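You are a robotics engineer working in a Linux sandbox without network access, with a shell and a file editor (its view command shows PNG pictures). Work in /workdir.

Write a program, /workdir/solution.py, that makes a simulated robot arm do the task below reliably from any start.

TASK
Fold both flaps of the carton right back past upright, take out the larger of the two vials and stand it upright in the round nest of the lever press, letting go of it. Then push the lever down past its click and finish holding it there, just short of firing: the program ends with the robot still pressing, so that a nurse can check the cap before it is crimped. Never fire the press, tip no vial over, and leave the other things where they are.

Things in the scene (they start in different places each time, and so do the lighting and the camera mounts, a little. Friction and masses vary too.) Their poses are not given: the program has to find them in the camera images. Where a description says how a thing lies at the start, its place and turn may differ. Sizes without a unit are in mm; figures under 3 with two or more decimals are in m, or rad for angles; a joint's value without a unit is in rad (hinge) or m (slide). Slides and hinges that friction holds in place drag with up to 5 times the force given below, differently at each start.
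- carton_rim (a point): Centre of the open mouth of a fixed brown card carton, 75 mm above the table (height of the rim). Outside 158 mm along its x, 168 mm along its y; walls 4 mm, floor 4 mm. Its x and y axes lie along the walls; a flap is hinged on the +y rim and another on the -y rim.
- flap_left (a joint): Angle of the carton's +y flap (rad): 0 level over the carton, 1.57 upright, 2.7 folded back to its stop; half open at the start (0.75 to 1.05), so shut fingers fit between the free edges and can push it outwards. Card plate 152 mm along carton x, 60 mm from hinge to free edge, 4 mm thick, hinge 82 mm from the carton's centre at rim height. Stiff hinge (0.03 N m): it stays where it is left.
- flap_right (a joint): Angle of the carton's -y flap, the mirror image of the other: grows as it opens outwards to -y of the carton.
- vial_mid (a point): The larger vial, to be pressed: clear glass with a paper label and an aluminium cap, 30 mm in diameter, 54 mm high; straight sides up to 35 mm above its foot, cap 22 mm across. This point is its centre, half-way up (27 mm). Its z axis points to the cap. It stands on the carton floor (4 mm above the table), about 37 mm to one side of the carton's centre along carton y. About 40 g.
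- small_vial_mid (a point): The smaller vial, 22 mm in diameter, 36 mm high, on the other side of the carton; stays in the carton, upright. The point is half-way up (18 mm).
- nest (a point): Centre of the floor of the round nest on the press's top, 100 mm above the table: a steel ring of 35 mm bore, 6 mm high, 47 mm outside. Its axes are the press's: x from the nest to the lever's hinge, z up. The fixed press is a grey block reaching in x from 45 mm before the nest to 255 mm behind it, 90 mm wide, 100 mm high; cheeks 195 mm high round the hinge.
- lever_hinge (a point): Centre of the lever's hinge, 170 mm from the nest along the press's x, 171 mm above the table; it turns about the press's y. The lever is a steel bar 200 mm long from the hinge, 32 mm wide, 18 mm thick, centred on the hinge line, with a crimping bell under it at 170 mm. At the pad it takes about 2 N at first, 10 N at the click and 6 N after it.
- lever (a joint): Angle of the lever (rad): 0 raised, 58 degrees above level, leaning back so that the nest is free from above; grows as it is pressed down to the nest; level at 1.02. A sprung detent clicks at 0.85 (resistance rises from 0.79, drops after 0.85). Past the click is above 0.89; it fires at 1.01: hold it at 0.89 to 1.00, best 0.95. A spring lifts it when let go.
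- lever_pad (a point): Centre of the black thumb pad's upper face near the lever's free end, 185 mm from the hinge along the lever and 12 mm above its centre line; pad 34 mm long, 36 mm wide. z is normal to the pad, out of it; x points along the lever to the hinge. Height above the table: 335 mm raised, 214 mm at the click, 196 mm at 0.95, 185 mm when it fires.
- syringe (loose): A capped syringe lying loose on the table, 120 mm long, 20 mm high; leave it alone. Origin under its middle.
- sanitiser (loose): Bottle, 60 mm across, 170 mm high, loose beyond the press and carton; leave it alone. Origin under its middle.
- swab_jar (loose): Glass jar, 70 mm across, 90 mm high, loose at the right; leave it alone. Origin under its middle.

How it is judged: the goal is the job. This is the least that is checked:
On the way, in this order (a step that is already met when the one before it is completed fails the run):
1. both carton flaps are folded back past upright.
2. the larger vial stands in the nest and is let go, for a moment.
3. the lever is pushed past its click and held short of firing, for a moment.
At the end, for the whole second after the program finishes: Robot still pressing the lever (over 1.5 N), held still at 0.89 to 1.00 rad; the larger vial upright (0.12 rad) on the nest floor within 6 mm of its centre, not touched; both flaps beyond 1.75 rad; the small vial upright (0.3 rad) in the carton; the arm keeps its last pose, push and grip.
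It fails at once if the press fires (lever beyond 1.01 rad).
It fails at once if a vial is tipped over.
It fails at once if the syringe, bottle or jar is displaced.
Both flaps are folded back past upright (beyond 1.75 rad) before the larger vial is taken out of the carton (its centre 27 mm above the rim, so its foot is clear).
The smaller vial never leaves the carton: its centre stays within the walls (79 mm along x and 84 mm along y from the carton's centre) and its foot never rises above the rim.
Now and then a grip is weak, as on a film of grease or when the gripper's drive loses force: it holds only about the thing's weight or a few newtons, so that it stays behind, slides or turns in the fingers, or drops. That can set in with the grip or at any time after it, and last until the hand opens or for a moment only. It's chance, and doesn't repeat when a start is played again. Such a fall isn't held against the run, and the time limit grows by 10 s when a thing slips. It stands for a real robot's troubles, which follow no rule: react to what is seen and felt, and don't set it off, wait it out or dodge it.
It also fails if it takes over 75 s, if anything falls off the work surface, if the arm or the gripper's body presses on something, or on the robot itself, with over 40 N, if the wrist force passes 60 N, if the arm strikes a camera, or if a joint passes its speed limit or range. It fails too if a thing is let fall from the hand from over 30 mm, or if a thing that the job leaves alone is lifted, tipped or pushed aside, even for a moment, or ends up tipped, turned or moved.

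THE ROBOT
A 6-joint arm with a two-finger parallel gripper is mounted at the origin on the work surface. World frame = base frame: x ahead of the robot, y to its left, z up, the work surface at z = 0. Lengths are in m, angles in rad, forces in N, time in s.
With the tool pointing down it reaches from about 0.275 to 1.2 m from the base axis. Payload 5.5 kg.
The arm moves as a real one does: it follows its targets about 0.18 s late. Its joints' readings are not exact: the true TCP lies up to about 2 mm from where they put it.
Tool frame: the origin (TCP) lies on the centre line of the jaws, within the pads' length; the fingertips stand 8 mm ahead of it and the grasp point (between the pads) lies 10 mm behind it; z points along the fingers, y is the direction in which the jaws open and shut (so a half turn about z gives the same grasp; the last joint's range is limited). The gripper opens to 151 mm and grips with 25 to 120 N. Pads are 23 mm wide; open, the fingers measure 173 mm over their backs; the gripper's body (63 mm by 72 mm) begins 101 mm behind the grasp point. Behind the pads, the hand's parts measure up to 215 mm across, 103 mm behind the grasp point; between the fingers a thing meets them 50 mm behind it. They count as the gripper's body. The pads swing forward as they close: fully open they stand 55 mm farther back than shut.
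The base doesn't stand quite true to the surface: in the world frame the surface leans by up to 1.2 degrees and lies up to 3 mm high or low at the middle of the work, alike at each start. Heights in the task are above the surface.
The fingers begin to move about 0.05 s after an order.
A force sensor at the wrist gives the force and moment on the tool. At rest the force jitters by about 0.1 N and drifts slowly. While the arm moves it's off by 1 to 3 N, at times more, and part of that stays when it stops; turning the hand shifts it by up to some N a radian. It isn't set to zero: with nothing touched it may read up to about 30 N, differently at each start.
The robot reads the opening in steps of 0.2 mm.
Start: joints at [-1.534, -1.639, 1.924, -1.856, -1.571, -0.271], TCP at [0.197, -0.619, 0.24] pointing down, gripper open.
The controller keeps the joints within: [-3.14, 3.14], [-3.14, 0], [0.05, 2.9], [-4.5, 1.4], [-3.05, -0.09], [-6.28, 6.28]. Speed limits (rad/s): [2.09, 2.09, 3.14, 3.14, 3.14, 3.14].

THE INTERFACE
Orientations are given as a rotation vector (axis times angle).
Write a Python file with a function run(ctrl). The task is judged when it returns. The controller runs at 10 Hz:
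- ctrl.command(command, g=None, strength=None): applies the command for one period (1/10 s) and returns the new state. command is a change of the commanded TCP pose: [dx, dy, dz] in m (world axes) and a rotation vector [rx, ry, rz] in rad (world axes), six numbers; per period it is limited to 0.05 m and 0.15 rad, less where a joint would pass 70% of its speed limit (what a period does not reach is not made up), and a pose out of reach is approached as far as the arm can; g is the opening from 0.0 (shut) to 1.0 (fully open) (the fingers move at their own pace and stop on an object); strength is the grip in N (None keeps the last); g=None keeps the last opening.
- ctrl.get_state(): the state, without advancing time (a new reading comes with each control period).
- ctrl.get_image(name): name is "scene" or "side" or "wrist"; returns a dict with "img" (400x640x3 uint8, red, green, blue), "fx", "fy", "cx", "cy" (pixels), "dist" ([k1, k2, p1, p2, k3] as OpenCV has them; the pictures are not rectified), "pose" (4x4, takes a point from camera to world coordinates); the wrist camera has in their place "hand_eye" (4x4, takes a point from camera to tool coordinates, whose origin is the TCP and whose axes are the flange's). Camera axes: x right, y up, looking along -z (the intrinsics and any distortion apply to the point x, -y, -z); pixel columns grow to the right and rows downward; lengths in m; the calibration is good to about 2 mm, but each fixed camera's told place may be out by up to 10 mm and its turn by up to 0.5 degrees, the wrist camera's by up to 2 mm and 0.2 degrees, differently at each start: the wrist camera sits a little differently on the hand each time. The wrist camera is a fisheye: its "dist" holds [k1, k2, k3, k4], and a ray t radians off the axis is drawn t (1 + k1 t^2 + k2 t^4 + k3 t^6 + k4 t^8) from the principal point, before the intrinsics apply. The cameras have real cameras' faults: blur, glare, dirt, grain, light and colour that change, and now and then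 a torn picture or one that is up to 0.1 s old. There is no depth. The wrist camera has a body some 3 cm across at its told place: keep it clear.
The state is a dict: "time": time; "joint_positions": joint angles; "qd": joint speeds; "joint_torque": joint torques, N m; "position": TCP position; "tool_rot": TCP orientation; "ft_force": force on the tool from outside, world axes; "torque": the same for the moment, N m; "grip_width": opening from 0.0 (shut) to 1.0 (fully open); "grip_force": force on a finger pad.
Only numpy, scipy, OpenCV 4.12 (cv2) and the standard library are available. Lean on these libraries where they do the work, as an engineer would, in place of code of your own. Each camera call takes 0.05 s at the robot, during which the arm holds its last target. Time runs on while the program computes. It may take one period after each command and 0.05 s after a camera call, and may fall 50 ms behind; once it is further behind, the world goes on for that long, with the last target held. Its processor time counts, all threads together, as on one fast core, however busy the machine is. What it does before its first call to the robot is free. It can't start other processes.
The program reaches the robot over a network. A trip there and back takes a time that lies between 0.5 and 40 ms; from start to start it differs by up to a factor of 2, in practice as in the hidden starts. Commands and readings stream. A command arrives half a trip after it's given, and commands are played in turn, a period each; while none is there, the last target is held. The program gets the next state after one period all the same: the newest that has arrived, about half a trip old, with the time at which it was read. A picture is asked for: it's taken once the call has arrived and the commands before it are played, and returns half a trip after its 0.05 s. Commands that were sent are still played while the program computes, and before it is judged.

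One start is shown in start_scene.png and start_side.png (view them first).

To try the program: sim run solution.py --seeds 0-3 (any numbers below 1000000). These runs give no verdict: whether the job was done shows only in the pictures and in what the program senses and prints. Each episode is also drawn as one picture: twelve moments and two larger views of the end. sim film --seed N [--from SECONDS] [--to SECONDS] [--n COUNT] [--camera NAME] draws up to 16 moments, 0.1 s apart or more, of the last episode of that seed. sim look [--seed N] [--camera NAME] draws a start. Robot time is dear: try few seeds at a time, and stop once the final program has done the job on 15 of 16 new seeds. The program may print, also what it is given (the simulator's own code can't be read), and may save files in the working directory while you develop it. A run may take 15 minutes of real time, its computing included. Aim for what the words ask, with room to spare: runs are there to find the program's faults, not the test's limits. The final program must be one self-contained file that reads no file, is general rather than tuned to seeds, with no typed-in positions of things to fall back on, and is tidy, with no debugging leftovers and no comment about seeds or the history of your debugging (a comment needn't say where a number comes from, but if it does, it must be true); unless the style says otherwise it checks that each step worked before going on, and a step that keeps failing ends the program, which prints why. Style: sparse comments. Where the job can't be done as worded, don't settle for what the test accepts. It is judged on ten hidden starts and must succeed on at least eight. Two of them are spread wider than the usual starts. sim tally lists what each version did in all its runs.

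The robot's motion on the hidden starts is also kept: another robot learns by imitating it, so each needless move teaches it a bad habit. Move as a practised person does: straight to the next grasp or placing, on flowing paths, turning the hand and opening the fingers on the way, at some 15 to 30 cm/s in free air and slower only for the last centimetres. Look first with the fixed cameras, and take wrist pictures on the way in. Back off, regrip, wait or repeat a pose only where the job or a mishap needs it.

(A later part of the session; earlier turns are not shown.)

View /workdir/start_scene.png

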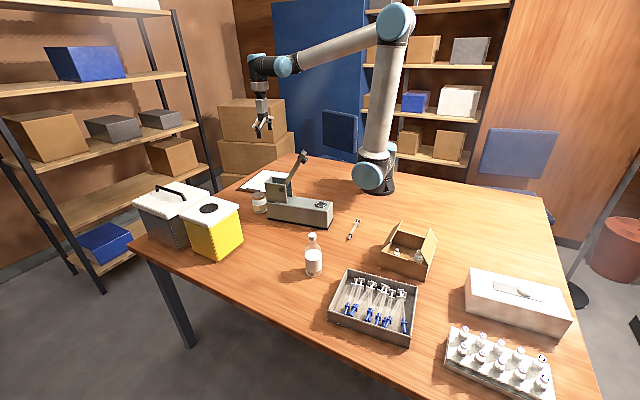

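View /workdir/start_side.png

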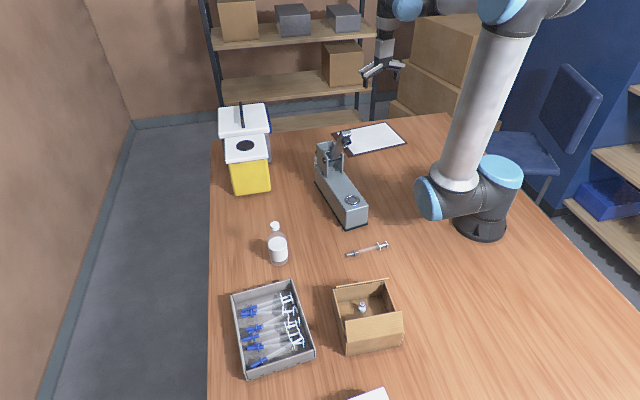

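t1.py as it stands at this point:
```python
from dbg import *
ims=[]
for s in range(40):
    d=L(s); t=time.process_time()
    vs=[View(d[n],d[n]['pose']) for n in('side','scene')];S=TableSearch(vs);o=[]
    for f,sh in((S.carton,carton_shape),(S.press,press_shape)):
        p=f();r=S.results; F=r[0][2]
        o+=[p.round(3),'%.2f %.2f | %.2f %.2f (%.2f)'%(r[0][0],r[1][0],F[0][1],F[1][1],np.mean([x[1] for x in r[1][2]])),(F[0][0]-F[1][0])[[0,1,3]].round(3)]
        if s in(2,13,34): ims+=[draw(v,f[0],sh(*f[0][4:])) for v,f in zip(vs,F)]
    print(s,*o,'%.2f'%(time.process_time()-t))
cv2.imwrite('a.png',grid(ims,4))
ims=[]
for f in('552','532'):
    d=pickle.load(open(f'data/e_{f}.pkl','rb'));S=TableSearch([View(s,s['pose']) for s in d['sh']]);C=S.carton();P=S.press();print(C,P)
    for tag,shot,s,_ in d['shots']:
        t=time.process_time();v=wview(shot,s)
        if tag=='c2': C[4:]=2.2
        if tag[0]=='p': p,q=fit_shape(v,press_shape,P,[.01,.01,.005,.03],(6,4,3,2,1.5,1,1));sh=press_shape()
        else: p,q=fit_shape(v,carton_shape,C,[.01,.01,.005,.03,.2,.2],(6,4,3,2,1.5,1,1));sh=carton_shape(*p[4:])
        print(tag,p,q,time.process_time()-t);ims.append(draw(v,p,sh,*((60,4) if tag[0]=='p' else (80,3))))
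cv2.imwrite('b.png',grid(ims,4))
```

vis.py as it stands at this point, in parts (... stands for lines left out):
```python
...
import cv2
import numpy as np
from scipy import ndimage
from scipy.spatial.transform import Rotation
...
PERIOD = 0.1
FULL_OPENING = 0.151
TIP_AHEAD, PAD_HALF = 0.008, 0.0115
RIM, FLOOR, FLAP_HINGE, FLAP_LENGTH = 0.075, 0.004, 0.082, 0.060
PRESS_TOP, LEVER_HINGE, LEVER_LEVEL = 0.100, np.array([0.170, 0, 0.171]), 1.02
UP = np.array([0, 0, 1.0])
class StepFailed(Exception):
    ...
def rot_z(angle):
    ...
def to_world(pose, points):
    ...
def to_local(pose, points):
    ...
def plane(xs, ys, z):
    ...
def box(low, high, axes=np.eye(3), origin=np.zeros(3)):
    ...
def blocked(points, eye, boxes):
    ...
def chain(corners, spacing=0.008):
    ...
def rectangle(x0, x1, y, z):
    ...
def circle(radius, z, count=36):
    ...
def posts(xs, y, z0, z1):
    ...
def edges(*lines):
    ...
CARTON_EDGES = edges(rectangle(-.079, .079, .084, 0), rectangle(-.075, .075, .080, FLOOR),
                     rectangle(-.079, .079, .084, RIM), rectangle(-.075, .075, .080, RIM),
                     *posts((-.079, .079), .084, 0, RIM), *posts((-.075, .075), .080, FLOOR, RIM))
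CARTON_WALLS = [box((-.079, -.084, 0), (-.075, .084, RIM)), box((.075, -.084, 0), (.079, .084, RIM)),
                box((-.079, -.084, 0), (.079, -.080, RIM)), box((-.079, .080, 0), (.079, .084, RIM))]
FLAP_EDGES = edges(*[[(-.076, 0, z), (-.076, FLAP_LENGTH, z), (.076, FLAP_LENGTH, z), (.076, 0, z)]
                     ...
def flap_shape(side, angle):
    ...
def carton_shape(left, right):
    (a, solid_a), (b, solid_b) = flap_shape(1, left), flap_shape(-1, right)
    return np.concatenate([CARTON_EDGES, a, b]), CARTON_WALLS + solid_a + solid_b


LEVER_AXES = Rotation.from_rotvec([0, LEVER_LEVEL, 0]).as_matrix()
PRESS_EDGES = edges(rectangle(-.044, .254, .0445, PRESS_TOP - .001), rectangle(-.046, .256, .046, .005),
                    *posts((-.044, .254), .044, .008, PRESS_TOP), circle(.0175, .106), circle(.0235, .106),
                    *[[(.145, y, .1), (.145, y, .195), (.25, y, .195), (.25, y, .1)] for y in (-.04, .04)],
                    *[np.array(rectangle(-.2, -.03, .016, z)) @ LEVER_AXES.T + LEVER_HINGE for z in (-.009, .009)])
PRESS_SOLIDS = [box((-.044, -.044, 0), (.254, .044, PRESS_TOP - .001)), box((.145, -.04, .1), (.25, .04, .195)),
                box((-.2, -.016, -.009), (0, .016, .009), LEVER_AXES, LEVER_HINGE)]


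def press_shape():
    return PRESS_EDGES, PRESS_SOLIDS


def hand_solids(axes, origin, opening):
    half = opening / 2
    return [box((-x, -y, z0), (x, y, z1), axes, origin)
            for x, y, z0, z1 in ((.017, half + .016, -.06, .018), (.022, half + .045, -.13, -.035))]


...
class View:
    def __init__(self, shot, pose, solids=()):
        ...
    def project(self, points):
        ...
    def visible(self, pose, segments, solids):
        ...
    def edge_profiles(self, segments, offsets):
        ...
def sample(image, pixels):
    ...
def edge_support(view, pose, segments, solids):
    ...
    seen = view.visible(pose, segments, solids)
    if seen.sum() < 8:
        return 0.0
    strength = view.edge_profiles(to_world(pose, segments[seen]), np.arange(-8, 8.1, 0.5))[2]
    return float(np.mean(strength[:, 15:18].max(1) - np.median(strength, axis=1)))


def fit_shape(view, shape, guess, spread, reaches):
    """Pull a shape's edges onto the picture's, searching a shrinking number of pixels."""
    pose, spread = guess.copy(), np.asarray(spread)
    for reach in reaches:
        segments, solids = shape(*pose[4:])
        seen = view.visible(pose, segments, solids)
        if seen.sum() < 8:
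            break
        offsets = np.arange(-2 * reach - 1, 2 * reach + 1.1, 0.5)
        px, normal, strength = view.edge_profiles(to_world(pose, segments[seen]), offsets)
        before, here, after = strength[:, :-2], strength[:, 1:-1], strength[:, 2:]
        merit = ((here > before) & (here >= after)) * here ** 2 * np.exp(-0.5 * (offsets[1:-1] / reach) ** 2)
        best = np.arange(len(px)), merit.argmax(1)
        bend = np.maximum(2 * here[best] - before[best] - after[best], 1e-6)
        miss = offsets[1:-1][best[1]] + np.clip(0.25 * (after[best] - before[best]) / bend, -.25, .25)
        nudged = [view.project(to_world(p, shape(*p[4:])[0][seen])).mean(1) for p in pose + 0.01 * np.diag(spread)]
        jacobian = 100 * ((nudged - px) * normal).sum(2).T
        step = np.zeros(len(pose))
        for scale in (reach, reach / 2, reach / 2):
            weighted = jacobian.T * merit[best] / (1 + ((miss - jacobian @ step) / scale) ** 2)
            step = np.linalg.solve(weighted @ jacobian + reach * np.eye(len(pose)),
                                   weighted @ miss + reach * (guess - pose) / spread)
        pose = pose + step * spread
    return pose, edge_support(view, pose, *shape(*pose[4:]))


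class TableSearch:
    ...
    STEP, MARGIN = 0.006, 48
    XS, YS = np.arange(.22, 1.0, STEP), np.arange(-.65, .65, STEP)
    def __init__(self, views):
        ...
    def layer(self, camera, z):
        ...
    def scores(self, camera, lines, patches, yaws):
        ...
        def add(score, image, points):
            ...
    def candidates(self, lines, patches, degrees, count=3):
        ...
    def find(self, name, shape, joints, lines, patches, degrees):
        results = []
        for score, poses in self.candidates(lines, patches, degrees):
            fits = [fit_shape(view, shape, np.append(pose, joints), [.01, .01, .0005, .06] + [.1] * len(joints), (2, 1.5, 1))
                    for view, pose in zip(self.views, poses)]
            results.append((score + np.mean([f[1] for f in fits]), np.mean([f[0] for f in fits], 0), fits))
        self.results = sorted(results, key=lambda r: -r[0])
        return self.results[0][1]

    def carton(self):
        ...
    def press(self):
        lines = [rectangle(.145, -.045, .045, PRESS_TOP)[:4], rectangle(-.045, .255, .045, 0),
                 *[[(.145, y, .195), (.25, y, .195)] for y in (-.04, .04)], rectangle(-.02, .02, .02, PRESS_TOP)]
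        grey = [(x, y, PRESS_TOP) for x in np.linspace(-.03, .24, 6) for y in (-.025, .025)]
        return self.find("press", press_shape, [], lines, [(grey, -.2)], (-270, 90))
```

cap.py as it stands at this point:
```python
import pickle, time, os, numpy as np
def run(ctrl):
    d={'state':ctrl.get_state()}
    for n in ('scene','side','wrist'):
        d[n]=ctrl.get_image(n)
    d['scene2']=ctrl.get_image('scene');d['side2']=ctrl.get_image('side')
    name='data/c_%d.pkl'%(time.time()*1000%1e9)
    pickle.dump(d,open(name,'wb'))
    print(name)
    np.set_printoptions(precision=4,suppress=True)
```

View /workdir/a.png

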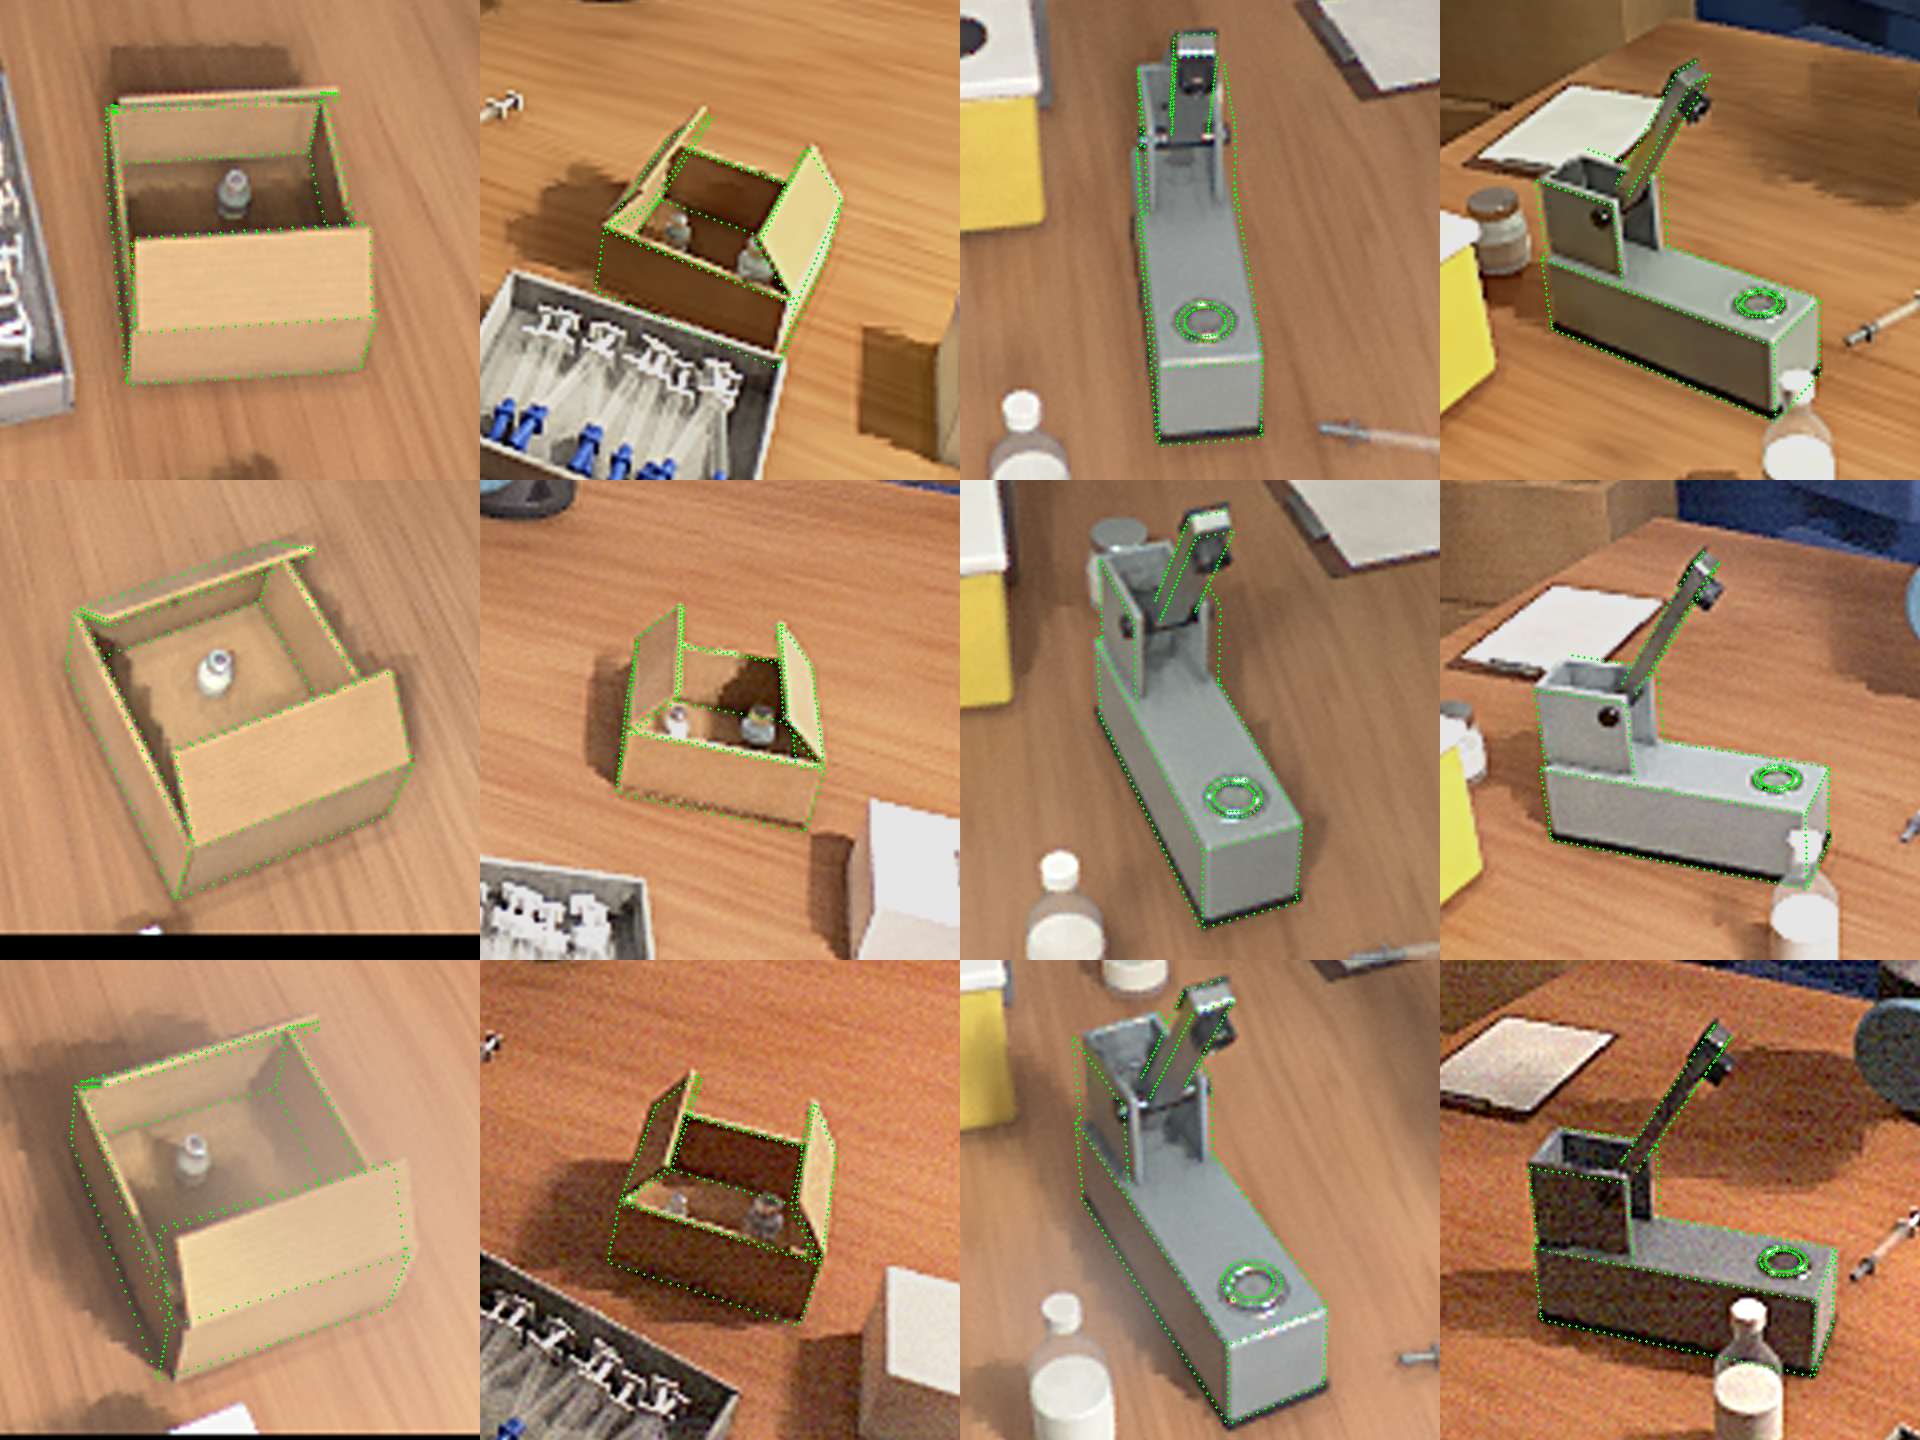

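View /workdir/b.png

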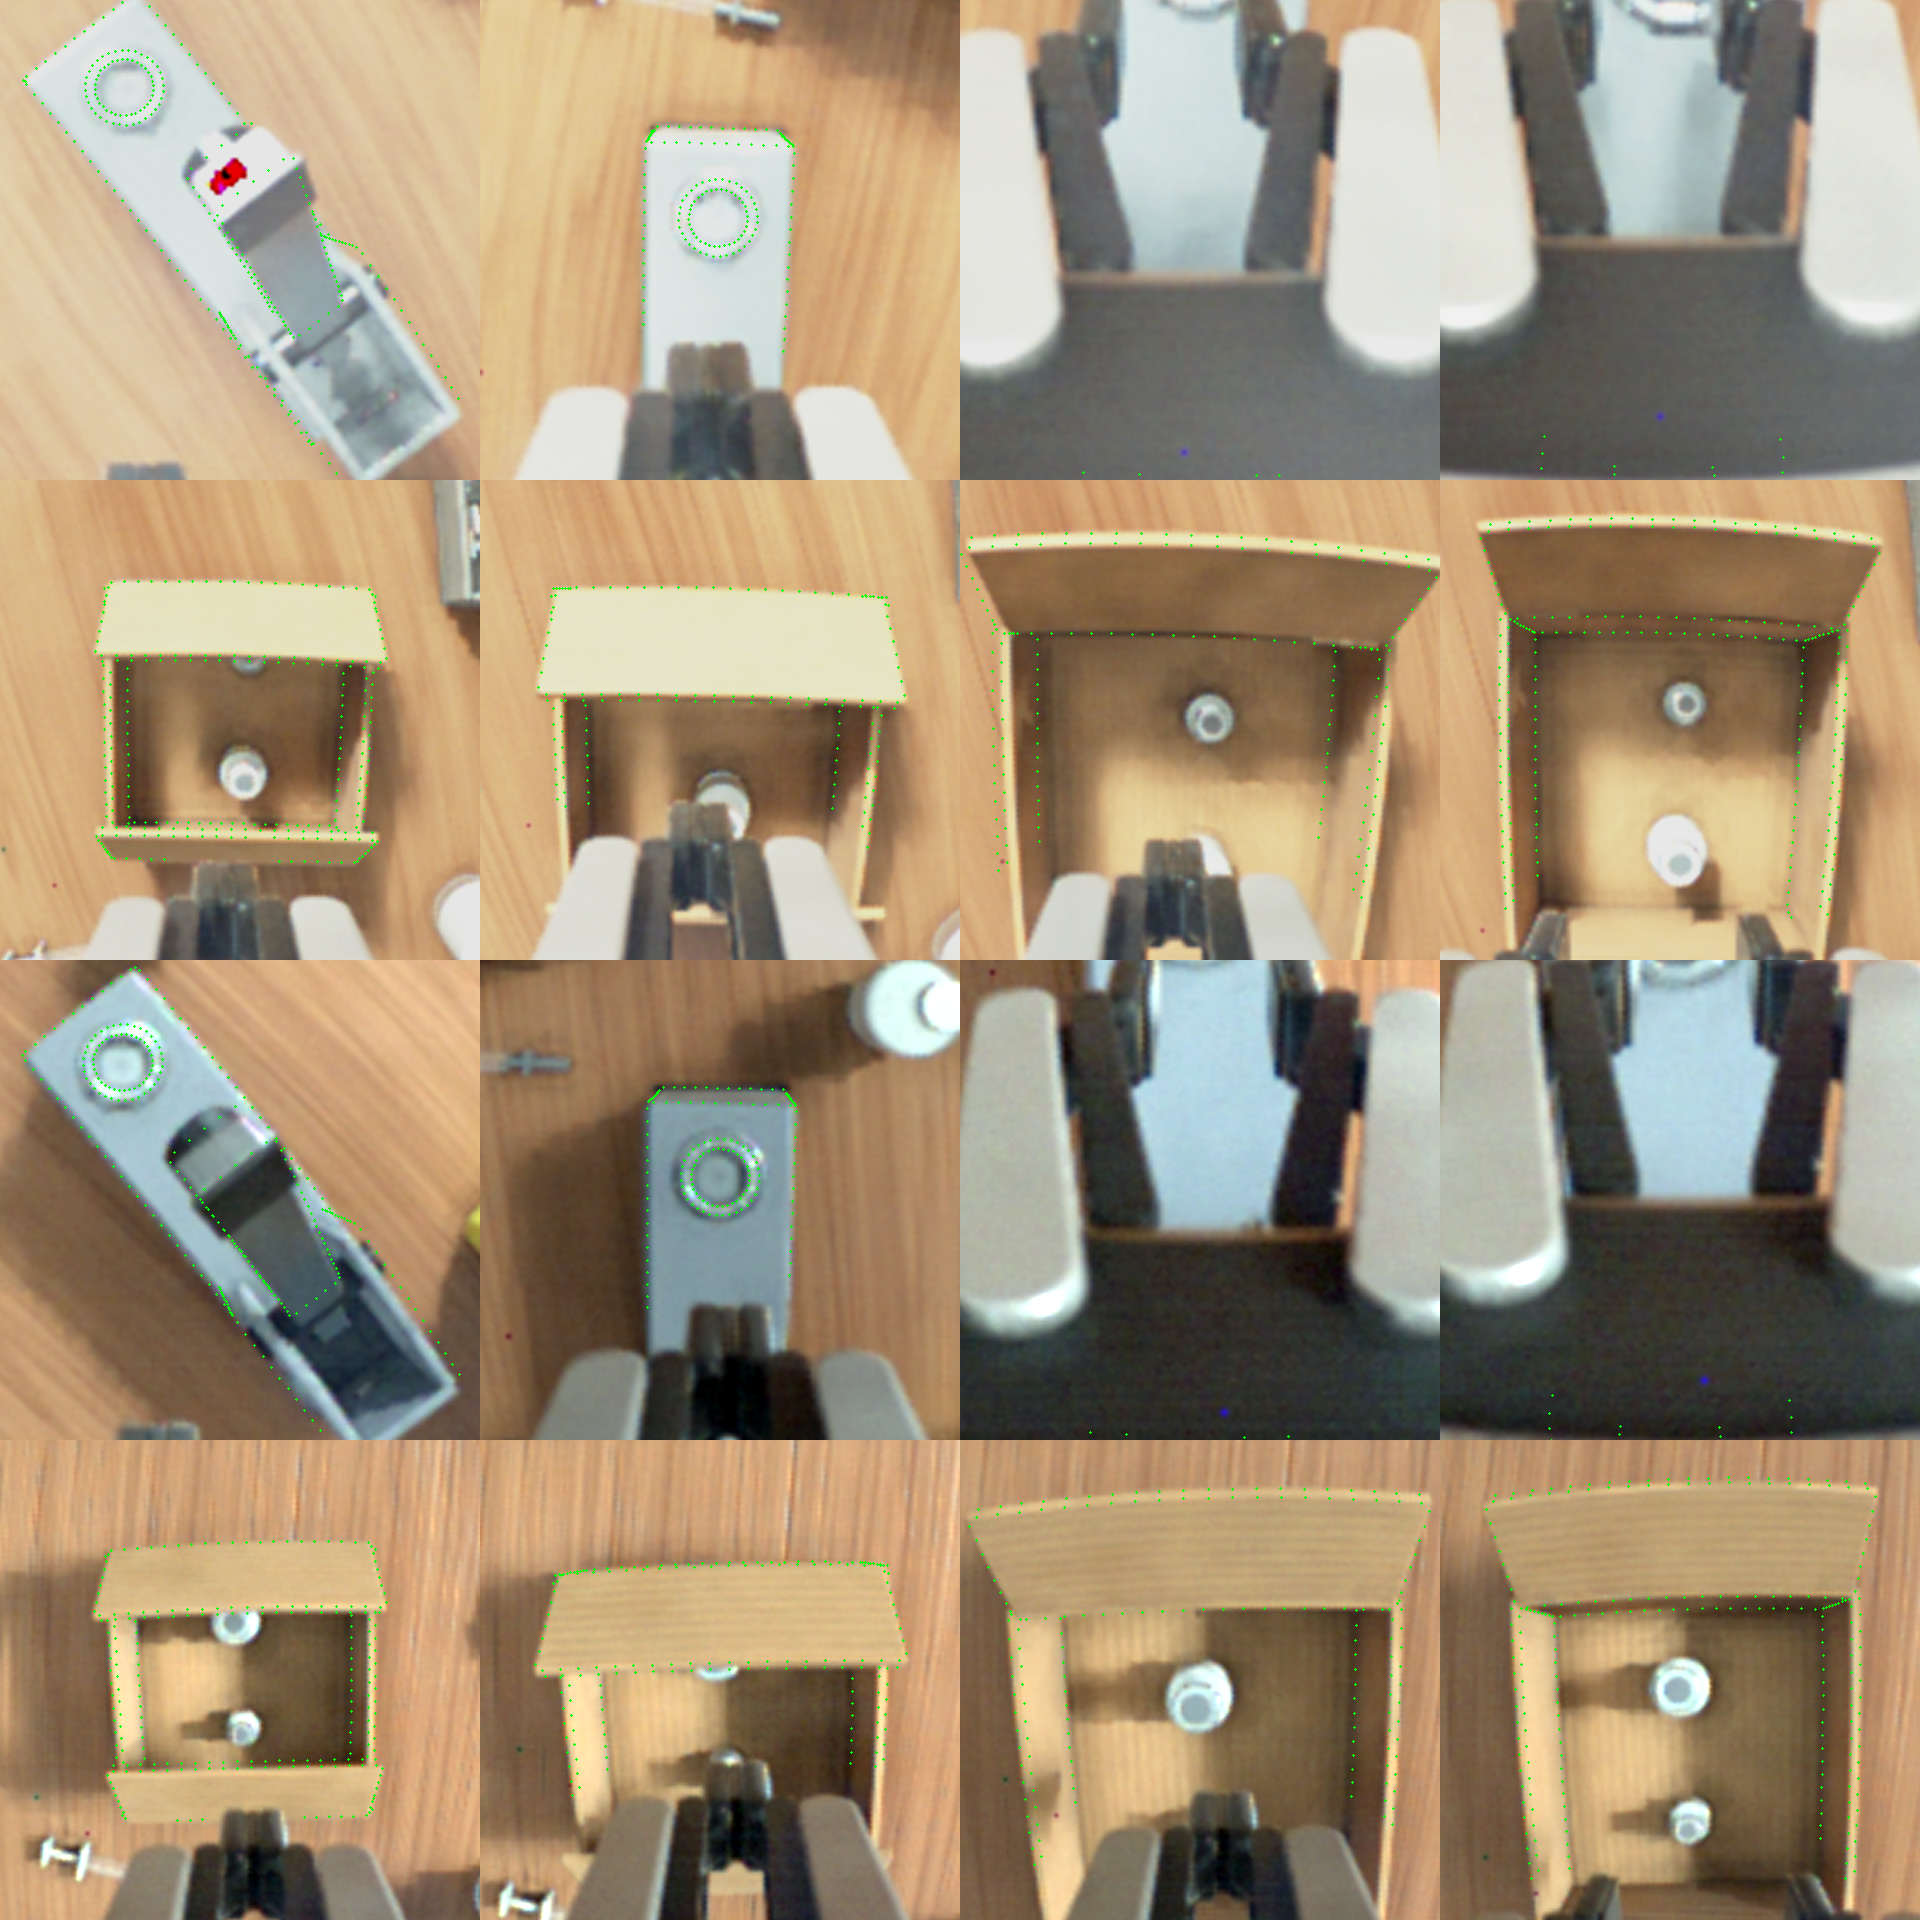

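```bash
cd /workdir; python3 - <<'E'
s=open('vis.py').read()
s=s.replace("*[[(.145, y, .1), (.145, y, .195), (.25, y, .195), (.25, y, .1)] for y in (-.04, .04)],","rectangle(.148, .255, .034, .195)[:4], *posts((.148, .255), .034, PRESS_TOP, .195),")
s=s.replace("box((.145, -.04, .1), (.25, .04, .195))","box((.148, -.034, .1), (.255, .034, .195))")
s=s.replace("*[[(.145, y, .195), (.25, y, .195)] for y in (-.04, .04)]","rectangle(.148, .255, .032, .195)[:4]")
s=s.replace("""for x, y, z0, z1 in ((.017, half + .016, -.06, .018), (.022, half + .045, -.13, -.035))]""","""for x, y, z0, z1 in ((.016, half + .016, -.06, ahead), (.022, half + .042, -.13, -.035),
                                 (.04, .045, -.3, -.11))]""").replace("def hand_solids(axes, origin, opening):","def hand_solids(axes, origin, opening, ahead=0.012):")
s=s.replace("""[(grey, -.2)], (-270""","""[(grey, -.2), (cheeks, -.15)], (-270""").replace("""        return self.find("press\"""","""        cheeks = [(x, y, .195) for x in (.18, .21, .24) for y in (-.02, .02)]
        return self.find("press\"""")
s=s.replace('''def hand_solids''','''NEST_EDGES = np.concatenate([chain([(.04, y, PRESS_TOP - .002), (-.04, y, PRESS_TOP - .002)], .004) for y in (-.045, .045)]
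                            + [edges([(-.044, -.04, PRESS_TOP - .001), (-.044, .04, PRESS_TOP - .001)],
                                     circle(.0175, .106), circle(.0235, .106))])


def nest_shape():
    return NEST_EDGES, []


def hand_solids''')
s=s.replace('''def fit_shape(view''','''def sensitivity(view, shape, pose, spread, seen, px, normal):
    """Pixels that each edge moves along its normal when a parameter changes by its spread."""
    nudged = [view.project(to_world(p, shape(*p[4:])[0][seen])).mean(1) for p in pose + 0.01 * np.diag(spread)]
    return 100 * ((nudged - px) * normal).sum(2).T


def best_shift(view, shape, pose, spread):
    """Try a grid of shifts and turns, so that the fit starts on the right edges."""
    segments, solids = shape(*pose[4:])
    seen = view.visible(pose, segments, solids)
    if seen.sum() < 8:
        return pose
    px, normal, strength = view.edge_profiles(to_world(pose, segments[seen]), np.arange(-40.0, 41))
    wide, narrow = np.linspace(-2.4, 2.4, 29), np.linspace(-1, 1, 3)
    grid = np.stack(np.meshgrid(wide, wide, narrow[1:2], narrow, *[[0]] * (len(pose) - 4)), -1).reshape(-1, len(pose))
    moves = grid @ sensitivity(view, shape, pose, spread, seen, px, normal).T
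    scores = strength[np.arange(len(px)), np.clip(moves + 40.5, 0, 80).astype(int)].mean(1)
    return pose + grid[np.argmax(scores - 0.003 * (grid ** 2).sum(1))] * spread


def fit_shape(view''')
s=s.replace("pose, spread = guess.copy(), np.asarray(spread)","pose = best_shift(view, shape, guess, spread)")
s=s.replace("""        nudged = [view.project(to_world(p, shape(*p[4:])[0][seen])).mean(1) for p in pose + 0.01 * np.diag(spread)]
        jacobian = 100 * ((nudged - px) * normal).sum(2).T
""","""        jacobian = sensitivity(view, shape, pose, spread, seen, px, normal)
""").replace("[.01, .01, .0005, .06]","[.007, .007, .0005, .04]")
s+='''

# (radius, height above the foot) of a vial's pale parts: label, then cap
LARGE_VIAL = (((.015, .006), (.015, .032)), ((.011, .036), (.011, .054)))
SMALL_VIAL = (((.011, .004), (.011, .021)), ((.008, .024), (.008, .036)))


def silhouette(view, vial, foot):
    """Area and centre, in pixels, of a vial standing at foot."""
    corner = view.project(foot).round() - 40
    canvas = np.zeros((320, 320), np.uint8)
    for part in vial:
        px = view.project(np.concatenate([circle(r, z) for r, z in part]) + foot)
        cv2.fillConvexPoly(canvas, cv2.convexHull(np.rint((px - corner) * 4).astype(np.int32)), 1)
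    return canvas.sum() / 16, np.argwhere(canvas).mean(0)[::-1] / 4 + corner


def stand_vial(view, vial, pixel, foot):
    """Where on foot's level a vial must stand to be centred on pixel, and its area there."""
    foot = foot.copy()
    for _ in range(4):
        area, centre = silhouette(view, vial, foot)
        px = view.project(foot + .025 * UP + [[0, 0, 0], [.001, 0, 0], [0, .001, 0]])
        foot[:2] += .001 * np.linalg.solve((px[1:] - px[0]).T, pixel - centre)
    return foot, area


def find_vials(view, carton):
    mouth = np.zeros(view.warmth.shape, np.uint8)
    outline = view.project(to_world(carton, chain(rectangle(-.07, .07, .075, .04))[:, 0]))
    cv2.fillPoly(mouth, [np.rint(outline).astype(np.int32)], 1)
    warmth = view.warmth
    card, pale = np.percentile(warmth[mouth > 0], [50, 1.5])
    mask = cv2.morphologyEx(mouth * (warmth < (card + pale) / 2), cv2.MORPH_OPEN, np.ones((3, 3)))
    _, _, stats, centres = cv2.connectedComponentsWithStats(mask)
    out = []
    for area, centre in zip(stats[1:, 4], centres[1:]):
        if area > 50:
            foot, expected = stand_vial(view, LARGE_VIAL, centre, to_world(carton, FLOOR * UP))
            out.append((area / expected, foot))
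    return sorted(out, key=lambda o: abs(np.log(o[0])))
'''
open('vis.py','w').write(s)
E
cat > mot.py <<'E'


# ---------------------------------------------------------------- moving

FREE_SPEED, ACCELERATION = 0.28, 0.8
LENGTH_PER_UNIT = np.array([1, 1, 1, 0.15])


def tool_axes(pose):
    """The hand points down; pose[3] is the heading of its camera side."""
    return rot_z(pose[3]) @ np.diag([1.0, -1, -1])


def plan_path(start, speed, legs, end_speed):
    """One pose per period along legs of (pose, top speed, corner radius)."""
    corners = [start] + [leg[0] for leg in legs]
    points, limits = [start[None]], [[max(speed, 0.01)]]
    t = np.linspace(0, 1, 31)[1:, None]
    for i, (corner, top, radius) in enumerate(legs):
        following = legs[min(i + 1, len(legs) - 1)]
        enter, leave = (corner + d * min(radius / (np.linalg.norm(d * LENGTH_PER_UNIT) + 1e-9), 0.5)
                        for d in (corners[i] - corner, following[0] - corner))
        points += [points[-1][-1] * (1 - t) + enter * t, enter * (1 - t) ** 2 + 2 * corner * t * (1 - t) + leave * t ** 2]
        limits += [np.full(30, top), np.linspace(top, following[1], 30)]
    points, limits = np.concatenate(points), np.concatenate(limits)
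    keep = np.append(True, np.linalg.norm(np.diff(points, axis=0), axis=1) > 1e-7)
    points, limits = points[keep], limits[keep]
    if len(points) < 3:
        return points[-1:]
    steps = np.diff(points, axis=0) * LENGTH_PER_UNIT
    lengths = np.linalg.norm(steps, axis=1)
    bends = np.linalg.norm(np.diff(steps / lengths[:, None], axis=0), axis=1) / lengths[1:]
    limits[1:-1] = np.minimum(limits[1:-1], np.maximum(np.sqrt(ACCELERATION / (bends + 1e-6)), 0.02))
    limits[-1] = end_speed
    for i in range(len(lengths)):
        limits[i + 1] = min(limits[i + 1], np.sqrt(limits[i] ** 2 + 2 * ACCELERATION * lengths[i]))
    for i in reversed(range(len(lengths))):
        limits[i] = min(limits[i], np.sqrt(limits[i + 1] ** 2 + 2 * ACCELERATION * lengths[i]))
    times = np.append(0, np.cumsum(2 * lengths / (limits[1:] + limits[:-1])))
    ticks = np.linspace(0, times[-1], int(np.ceil(times[-1] / PERIOD)) + 1)[1:]
    return np.stack([np.interp(ticks, times, column) for column in points.T], 1)


class Arm:
    def __init__(self, ctrl):
        self.ctrl = ctrl
        self.state = ctrl.get_state()
        axes = Rotation.from_rotvec(self.state["tool_rot"]).as_matrix()
        self.target = np.append(self.state["position"], np.arctan2(axes[1, 0], axes[0, 0]))
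        self.speed = 0.0
        self.opening = None

    position = property(lambda self: np.array(self.state["position"]))
    force = property(lambda self: np.array(self.state["ft_force"]))
    width = property(lambda self: self.state["grip_width"] * FULL_OPENING)

    def step(self, pose):
        turn = Rotation.from_matrix(tool_axes(pose) @ tool_axes(self.target).T).as_rotvec()
        change = pose - self.target
        g = None if self.opening is None else self.opening / FULL_OPENING
        self.state = self.ctrl.command(np.append(change[:3], turn), g=g, strength=30)
        self.target, self.speed = pose, np.linalg.norm(change * LENGTH_PER_UNIT) / PERIOD

    def move(self, *legs, end_speed=0.0, until=lambda: False):
        for pose in plan_path(self.target, self.speed, legs, end_speed):
            self.step(pose)
            if until():
                return True
        return False

    def settle(self, within=0.001):
        for _ in range(8):
            if np.linalg.norm(self.position - self.target[:3]) < within:
                break
            self.step(self.target)

    def look(self):
        shot = self.ctrl.get_image("wrist")
        self.state = self.ctrl.get_state()
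        tool = np.eye(4)
        tool[:3, :3], tool[:3, 3] = Rotation.from_rotvec(self.state["tool_rot"]).as_matrix(), self.position
        return View(shot, tool @ shot["hand_eye"], hand_solids(tool[:3, :3], tool[:3, 3], self.width, .03 if self.width > .02 else .012))


def run(ctrl):
    arm = Arm(ctrl)
    shots = [ctrl.get_image(n) for n in ("side", "scene")]
    search = TableSearch([View(s, s["pose"]) for s in shots])
    carton, press = search.carton(), search.press()
    C = lambda x, y, z: np.append(to_world(carton, [x, y, z]), carton[3] + np.pi / 2)
    P = lambda x, y, z: np.append(to_world(press, [x, y, z]), press[3] + np.pi)
    goal = C(0, -.06, .22)
    way = goal - arm.target
    length = np.linalg.norm(way[:2])
    legs = []
    tall = to_world(press, [[x, 0, 0] for x in (.06, .15, .25)])[:, :2] - arm.target[:2]
    side = tall @ [way[1], -way[0]] / length
    if side.min() < .12 and side.max() > -.12:
        at = tall[0] @ way[:2] / length
        for d in (-.14, .07):
            via = arm.target + way * np.clip((at + d) / length, .05, .95)
            via[2] = .41
            legs.append((via, FREE_SPEED, .1))
    arm.opening = 0
    arm.move(*legs, (goal, FREE_SPEED, 0), end_speed=.12)
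    view = arm.look()
    c0 = carton
    carton, q = fit_shape(view, carton_shape, carton, [.012, .012, .005, .03, .1, .1], (3, 2, 1.5, 1))
    print('carton', c0, carton, q)
    legs = [(C(0, 0, .16), .2, .04)]
    for s in (1, -1):
        for k, (y, z) in enumerate([(.028, .098), (.055, .11), (.082, .117), (.102, .112), (.116, .102)]):
            legs.append((C(0, s * (y - PAD_HALF - .002), z + TIP_AHEAD), .2 if k == 0 else .1, .015))
    arm.move(*legs)
    arm.settle()
    view = arm.look()
    carton[4:] = 2.4
    carton, q = fit_shape(view, carton_shape, carton, [.007, .007, .005, .02, .15, .15], (3, 2, 1.5, 1))
    vials = find_vials(view, carton)
    print('carton', carton, q, [(r, to_local(carton, f)) for r, f in vials])
    press[:2] += (carton - c0)[:2]
    x, y, _ = to_local(carton, vials[0][1])
    arm.opening = .056
    arm.move((C(x, y, .112), .2, .035), (C(x, y, .05), .15, 0), (C(x, y, FLOOR + .021), .08, 0))
    arm.settle(.003)
    arm.opening = 0
    for _ in range(6):
        arm.step(arm.target)
    arm.move((C(x, y, .195), .2, .06), (P(-.003, 0, .195), FREE_SPEED, 0))
    arm.settle()
    view = arm.look()
    p0 = press
    press, q = fit_shape(view, nest_shape, press, [.008, .008, .005, .015], (2, 1.5, 1, 1))
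    print('press', p0, press, q)
    arm.move((P(0, 0, .16), .12, .02), (P(0, 0, .132), .08, 0), end_speed=.01)
    arm.step(arm.target); arm.step(arm.target)
    arm.look()
    f0 = arm.force
    arm.move((P(0, 0, .112), .01, 0), until=lambda: arm.force[2] - f0[2] > 2.5)
    print('touch', to_local(press, arm.position))
    arm.step(np.append(arm.position, arm.target[3]))
    arm.look()
    arm.opening = .056
    for _ in range(4):
        arm.step(arm.target)
    arm.move((P(0, 0, .2), .2, 0))
    arm.settle()
    arm.look()
    arm.opening = 0

    def pad(angle, lift=0.0):
        p = LEVER_HINGE + Rotation.from_rotvec([0, LEVER_LEVEL - angle, 0]).apply([-.187, 0, .012 + lift])
        return P(*(p + [PAD_HALF, 0, TIP_AHEAD]))
    arm.move((P(0, 0, .385), FREE_SPEED, .04), (P(.125, 0, .385), .2, .03), (pad(0, .012), .1, .01),
             *[(pad(a), .1, .01) for a in np.arange(0, .75, .1)], *[(pad(a), .025, .01) for a in (.8, .87, .94)])
    for _ in range(5):
        arm.step(arm.target)
    arm.look(); ctrl.get_image('scene'); ctrl.get_image('side')
E
cat > rec.py <<'E'


_run = run
def run(ctrl):
    import pickle, time
    np.set_printoptions(precision=4, suppress=True, linewidth=200)
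    ev = []
    class R:
        def command(self, c, g=None, strength=None):
            s = ctrl.command(c, g=g, strength=strength); ev.append(('cmd', np.array(c), g, s)); return s
        def get_state(self):
            s = ctrl.get_state(); ev.append(('state', s)); return s
        def get_image(self, n):
            a = ctrl.get_state(); i = ctrl.get_image(n); ev.append(('img', n, i, a, ctrl.get_state())); return i
    try:
        _run(R())
    finally:
        name = 'data/c_%d.pkl' % (time.time() * 1e6 % 1e12)
        pickle.dump(ev, open(name, 'wb')); print(name)
E
cat > go.sh <<'E'
cat vis.py mot.py > solution.py; cat solution.py $2 rec.py > dev.py
sim run dev.py --seeds $1 > run.log; grep -v 'data/c_\|printed:' run.log
python3 - <<'F'
import re,os
for s,f in re.findall(r'seed (\d+):.*?(data/c_\d+.pkl)',open('run.log').read(),re.S): os.rename(f,'data/r%s.pkl'%s)
F
E
cat >> dbg.py <<'E'
def R(s): return pickle.load(open(f'data/r{s}.pkl','rb'))
def trace(s,t0=0,t1=99):
    f0=None
    for e in R(s):
        st=e[-1]
        if not t0<=st['time']<=t1: continue
        if f0 is None: f0=st['ft_force'];m0=st['torque']
        if e[0]=='cmd': print('%.2f'%st['time'],(e[1][:3]*1000).round(1),(st['position']*1000).round(1),(st['ft_force']-f0).round(1),'w%.1f g%.1f'%(st['grip_width']*151,st['grip_force']))
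        if e[0]=='img': print('IMG',e[1],e[3]['time'],e[4]['time'],(e[4]['position']*1000).round(1))
E
export OPENBLAS_NUM_THREADS=1; python3 t1.py | head -40 | awk '{print}' | sed 's/\[[^]]*\]//g'; bash go.sh 0-2
```

```text
0  0.84 0.58 | 0.35 0.32 (0.19)   0.63 0.45 | 0.29 0.31 (0.24)  0.68
1  1.00 0.80 | 0.33 0.41 (0.31)   0.67 0.60 | 0.33 0.26 (0.29)  0.57
2  0.99 0.72 | 0.33 0.38 (0.22)   0.64 0.58 | 0.28 0.31 (0.30)  0.61
3  0.99 0.76 | 0.37 0.35 (0.31)   0.63 0.50 | 0.28 0.32 (0.29)  0.55
4  0.84 0.62 | 0.32 0.39 (0.23)   0.62 0.47 | 0.32 0.31 (0.27)  0.57
5  0.92 0.73 | 0.37 0.36 (0.29)   0.55 0.43 | 0.26 0.28 (0.26)  0.61
6  0.86 0.65 | 0.35 0.33 (0.19)   0.61 0.50 | 0.28 0.33 (0.30)  0.59
7  0.95 0.85 | 0.34 0.41 (0.36)   0.63 0.54 | 0.26 0.31 (0.29)  0.59
8  0.98 0.73 | 0.32 0.42 (0.26)   0.67 0.56 | 0.31 0.31 (0.30)  0.57
9  0.90 0.79 | 0.29 0.37 (0.33)   0.67 0.48 | 0.28 0.33 (0.30)  0.58
10  0.98 0.83 | 0.29 0.45 (0.31)   0.66 0.59 | 0.32 0.31 (0.31)  0.59
11  1.02 0.87 | 0.35 0.42 (0.36)   0.70 0.66 | 0.36 0.29 (0.33)  0.58
12  1.00 0.85 | 0.38 0.39 (0.38)   0.64 0.57 | 0.27 0.31 (0.29)  0.61
13  0.91 0.67 | 0.32 0.37 (0.19)   0.64 0.55 | 0.26 0.33 (0.29)  0.61
14  0.83 0.67 | 0.34 0.31 (0.27)   0.55 0.49 | 0.26 0.29 (0.27)  0.61
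15  0.95 0.67 | 0.34 0.42 (0.22)   0.73 0.60 | 0.31 0.32 (0.28)  0.60
16  0.88 0.79 | 0.35 0.39 (0.37)   0.61 0.44 | 0.30 0.27 (0.22)  0.58
17  0.91 0.78 | 0.33 0.40 (0.34)   0.53 0.47 | 0.28 0.27 (0.28)  0.59
18  0.96 0.83 | 0.30 0.41 (0.35)   0.67 0.52 | 0.30 0.31 (0.30)  0.57
19  0.94 0.70 | 0.35 0.38 (0.28)   0.65 0.57 | 0.26 0.34 (0.30)  0.53
20  1.00 0.83 | 0.36 0.42 (0.37)   0.70 0.63 | 0.32 0.30 (0.31)  0.55
21  0.77 0.54 | 0.29 0.36 (0.20)   0.59 0.47 | 0.30 0.31 (0.30)  0.51
22  0.95 0.71 | 0.31 0.35 (0.21)   0.69 0.59 | 0.30 0.31 (0.30)  0.52
23  0.99 0.76 | 0.39 0.36 (0.30)   0.59 0.43 | 0.26 0.33 (0.22)  0.51
24  1.01 0.83 | 0.34 0.44 (0.38)   0.67 0.55 | 0.30 0.31 (0.30)  0.52
25  0.99 0.70 | 0.36 0.42 (0.23)   0.73 0.65 | 0.33 0.31 (0.31)  0.55
26  0.94 0.69 | 0.31 0.43 (0.28)   0.69 0.60 | 0.33 0.32 (0.33)  0.53
27  0.90 0.71 | 0.38 0.37 (0.29)   0.68 0.52 | 0.33 0.32 (0.27)  0.54
28  1.03 0.72 | 0.44 0.37 (0.23)   0.58 0.51 | 0.28 0.28 (0.28)  0.52
29  1.07 0.92 | 0.38 0.43 (0.40)   0.63 0.48 | 0.29 0.29 (0.23)  0.53
30  0.91 0.70 | 0.33 0.38 (0.21)   0.67 0.52 | 0.27 0.30 (0.28)  0.54
31  0.99 0.70 | 0.39 0.37 (0.22)   0.66 0.62 | 0.32 0.29 (0.31)  0.55
32  0.97 0.66 | 0.33 0.42 (0.22)   0.66 0.50 | 0.28 0.34 (0.25)  0.62
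33  0.98 0.74 | 0.38 0.36 (0.28)   0.70 0.57 | 0.32 0.31 (0.28)  0.56
34  0.83 0.59 | 0.34 0.38 (0.18)   0.60 0.52 | 0.29 0.32 (0.31)  0.61
35  0.91 0.74 | 0.32 0.38 (0.28)   0.72 0.56 | 0.35 0.29 (0.26)  0.57
36  1.03 0.76 | 0.36 0.39 (0.25)   0.68 0.57 | 0.31 0.31 (0.28)  0.59
37  1.04 0.74 | 0.39 0.38 (0.23)   0.57 0.50 | 0.30 0.27 (0.28)  0.60
38  0.99 0.73 | 0.31 0.38 (0.20)   0.65 0.42 | 0.28 0.32 (0.19)  0.58
39  1.00 0.84 | 0.36 0.43 (0.38)   0.68 0.57 | 0.33 0.31 (0.28)  0.58
seed 0: ran (23.07 s, 0.69 s of it while the program computed)
  peaks (forces smoothed over 0.04 s; joint_speed as a share of its limit): {'wrist_N': 26.35, 'joint_speed': 0.32}
    carton [ 0.5537  0.1645  0.     -0.2673  0.8713  0.9274] [ 0.5638  0.1741 -0.0015 -0.2508  0.8114  0.9588] 0.32281559705734253
    carton [ 0.5645  0.1639 -0.0032 -0.2678  2.4107  2.4139] 0.2520085871219635 [(np.float64(1.1779448621553885), array([ 0.0028, -0.0381,  0.004 ])), (np.float64(0.5640029873039581), array([0.0057, 0.0394, 0.004 ]))]
    press [ 0.4666 -0.106  -0.     -1.4253] [ 0.4641 -0.1194 -0.0047 -1.4227] 0.3887033760547638
    touch [ 0.     -0.      0.1278]
seed 1: ran (23.74 s, 0.65 s of it while the program computed)
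  peaks (forces smoothed over 0.04 s; joint_speed as a share of its limit): {'wrist_N': 15.45, 'joint_speed': 0.27}
    carton [ 0.5298  0.1508 -0.      0.1054  0.8888  0.8525] [0.5268 0.1608 0.0024 0.1396 0.8859 0.7959] 0.35108768939971924
    carton [0.5257 0.1497 0.0001 0.1131 2.4769 2.357 ] 0.35715633630752563 [(np.float64(1.073972602739726), array([-0.004,  0.036,  0.004])), (np.float64(0.5445092169528911), array([-0.0016, -0.0371,  0.004 ]))]
    press [ 0.632  -0.0899 -0.     -1.6895] [ 0.6285 -0.0997 -0.0021 -1.6888] 0.2808833718299866
    touch [0.0001 0.0003 0.1233]
seed 2: ran (24.72 s, 0.68 s of it while the program computed)
  peaks (forces smoothed over 0.04 s; joint_speed as a share of its limit): {'wrist_N': 29.83, 'joint_speed': 0.31}
    carton [ 0.5516  0.3057 -0.     -0.1106  0.9253  0.9762] [ 0.5437  0.3088  0.0008 -0.0659  0.9337  1.0442] 0.2714541554450989
    carton [ 0.5422  0.2954 -0.001  -0.0948  2.4001  2.337 ] 0.3175000846385956 [(np.float64(1.175897748021911), array([0.0026, 0.0396, 0.004 ])), (np.float64(0.5381277123372598), array([-0.01  , -0.0397,  0.004 ])), (np.float64(0.27586206896551724), array([0.0618, 0.0673, 0.004 ])), (np.float64(0.20164499867338817), array([-0.0647,  0.0659,  0.004 ])), (np.float64(0.12829573253601523), array([0.0292, 0.0713, 0.004 ]))]
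    press [ 0.6091 -0.078  -0.0001 -1.6097] [ 0.6084 -0.0887 -0.0063 -1.612 ] 0.3127058148384094
    touch [0.0002 0.0005 0.1256]
seed 0 drawn, picture: /workdir/pics/film_47_0.png
seed 1 drawn, picture: /workdir/pics/film_47_1.png
seed 2 drawn, picture: /workdir/pics/film_47_2.png
3 run
Exception ignored on flushing sys.stdout:
BrokenPipeError: [Errno 32] Broken pipe
```

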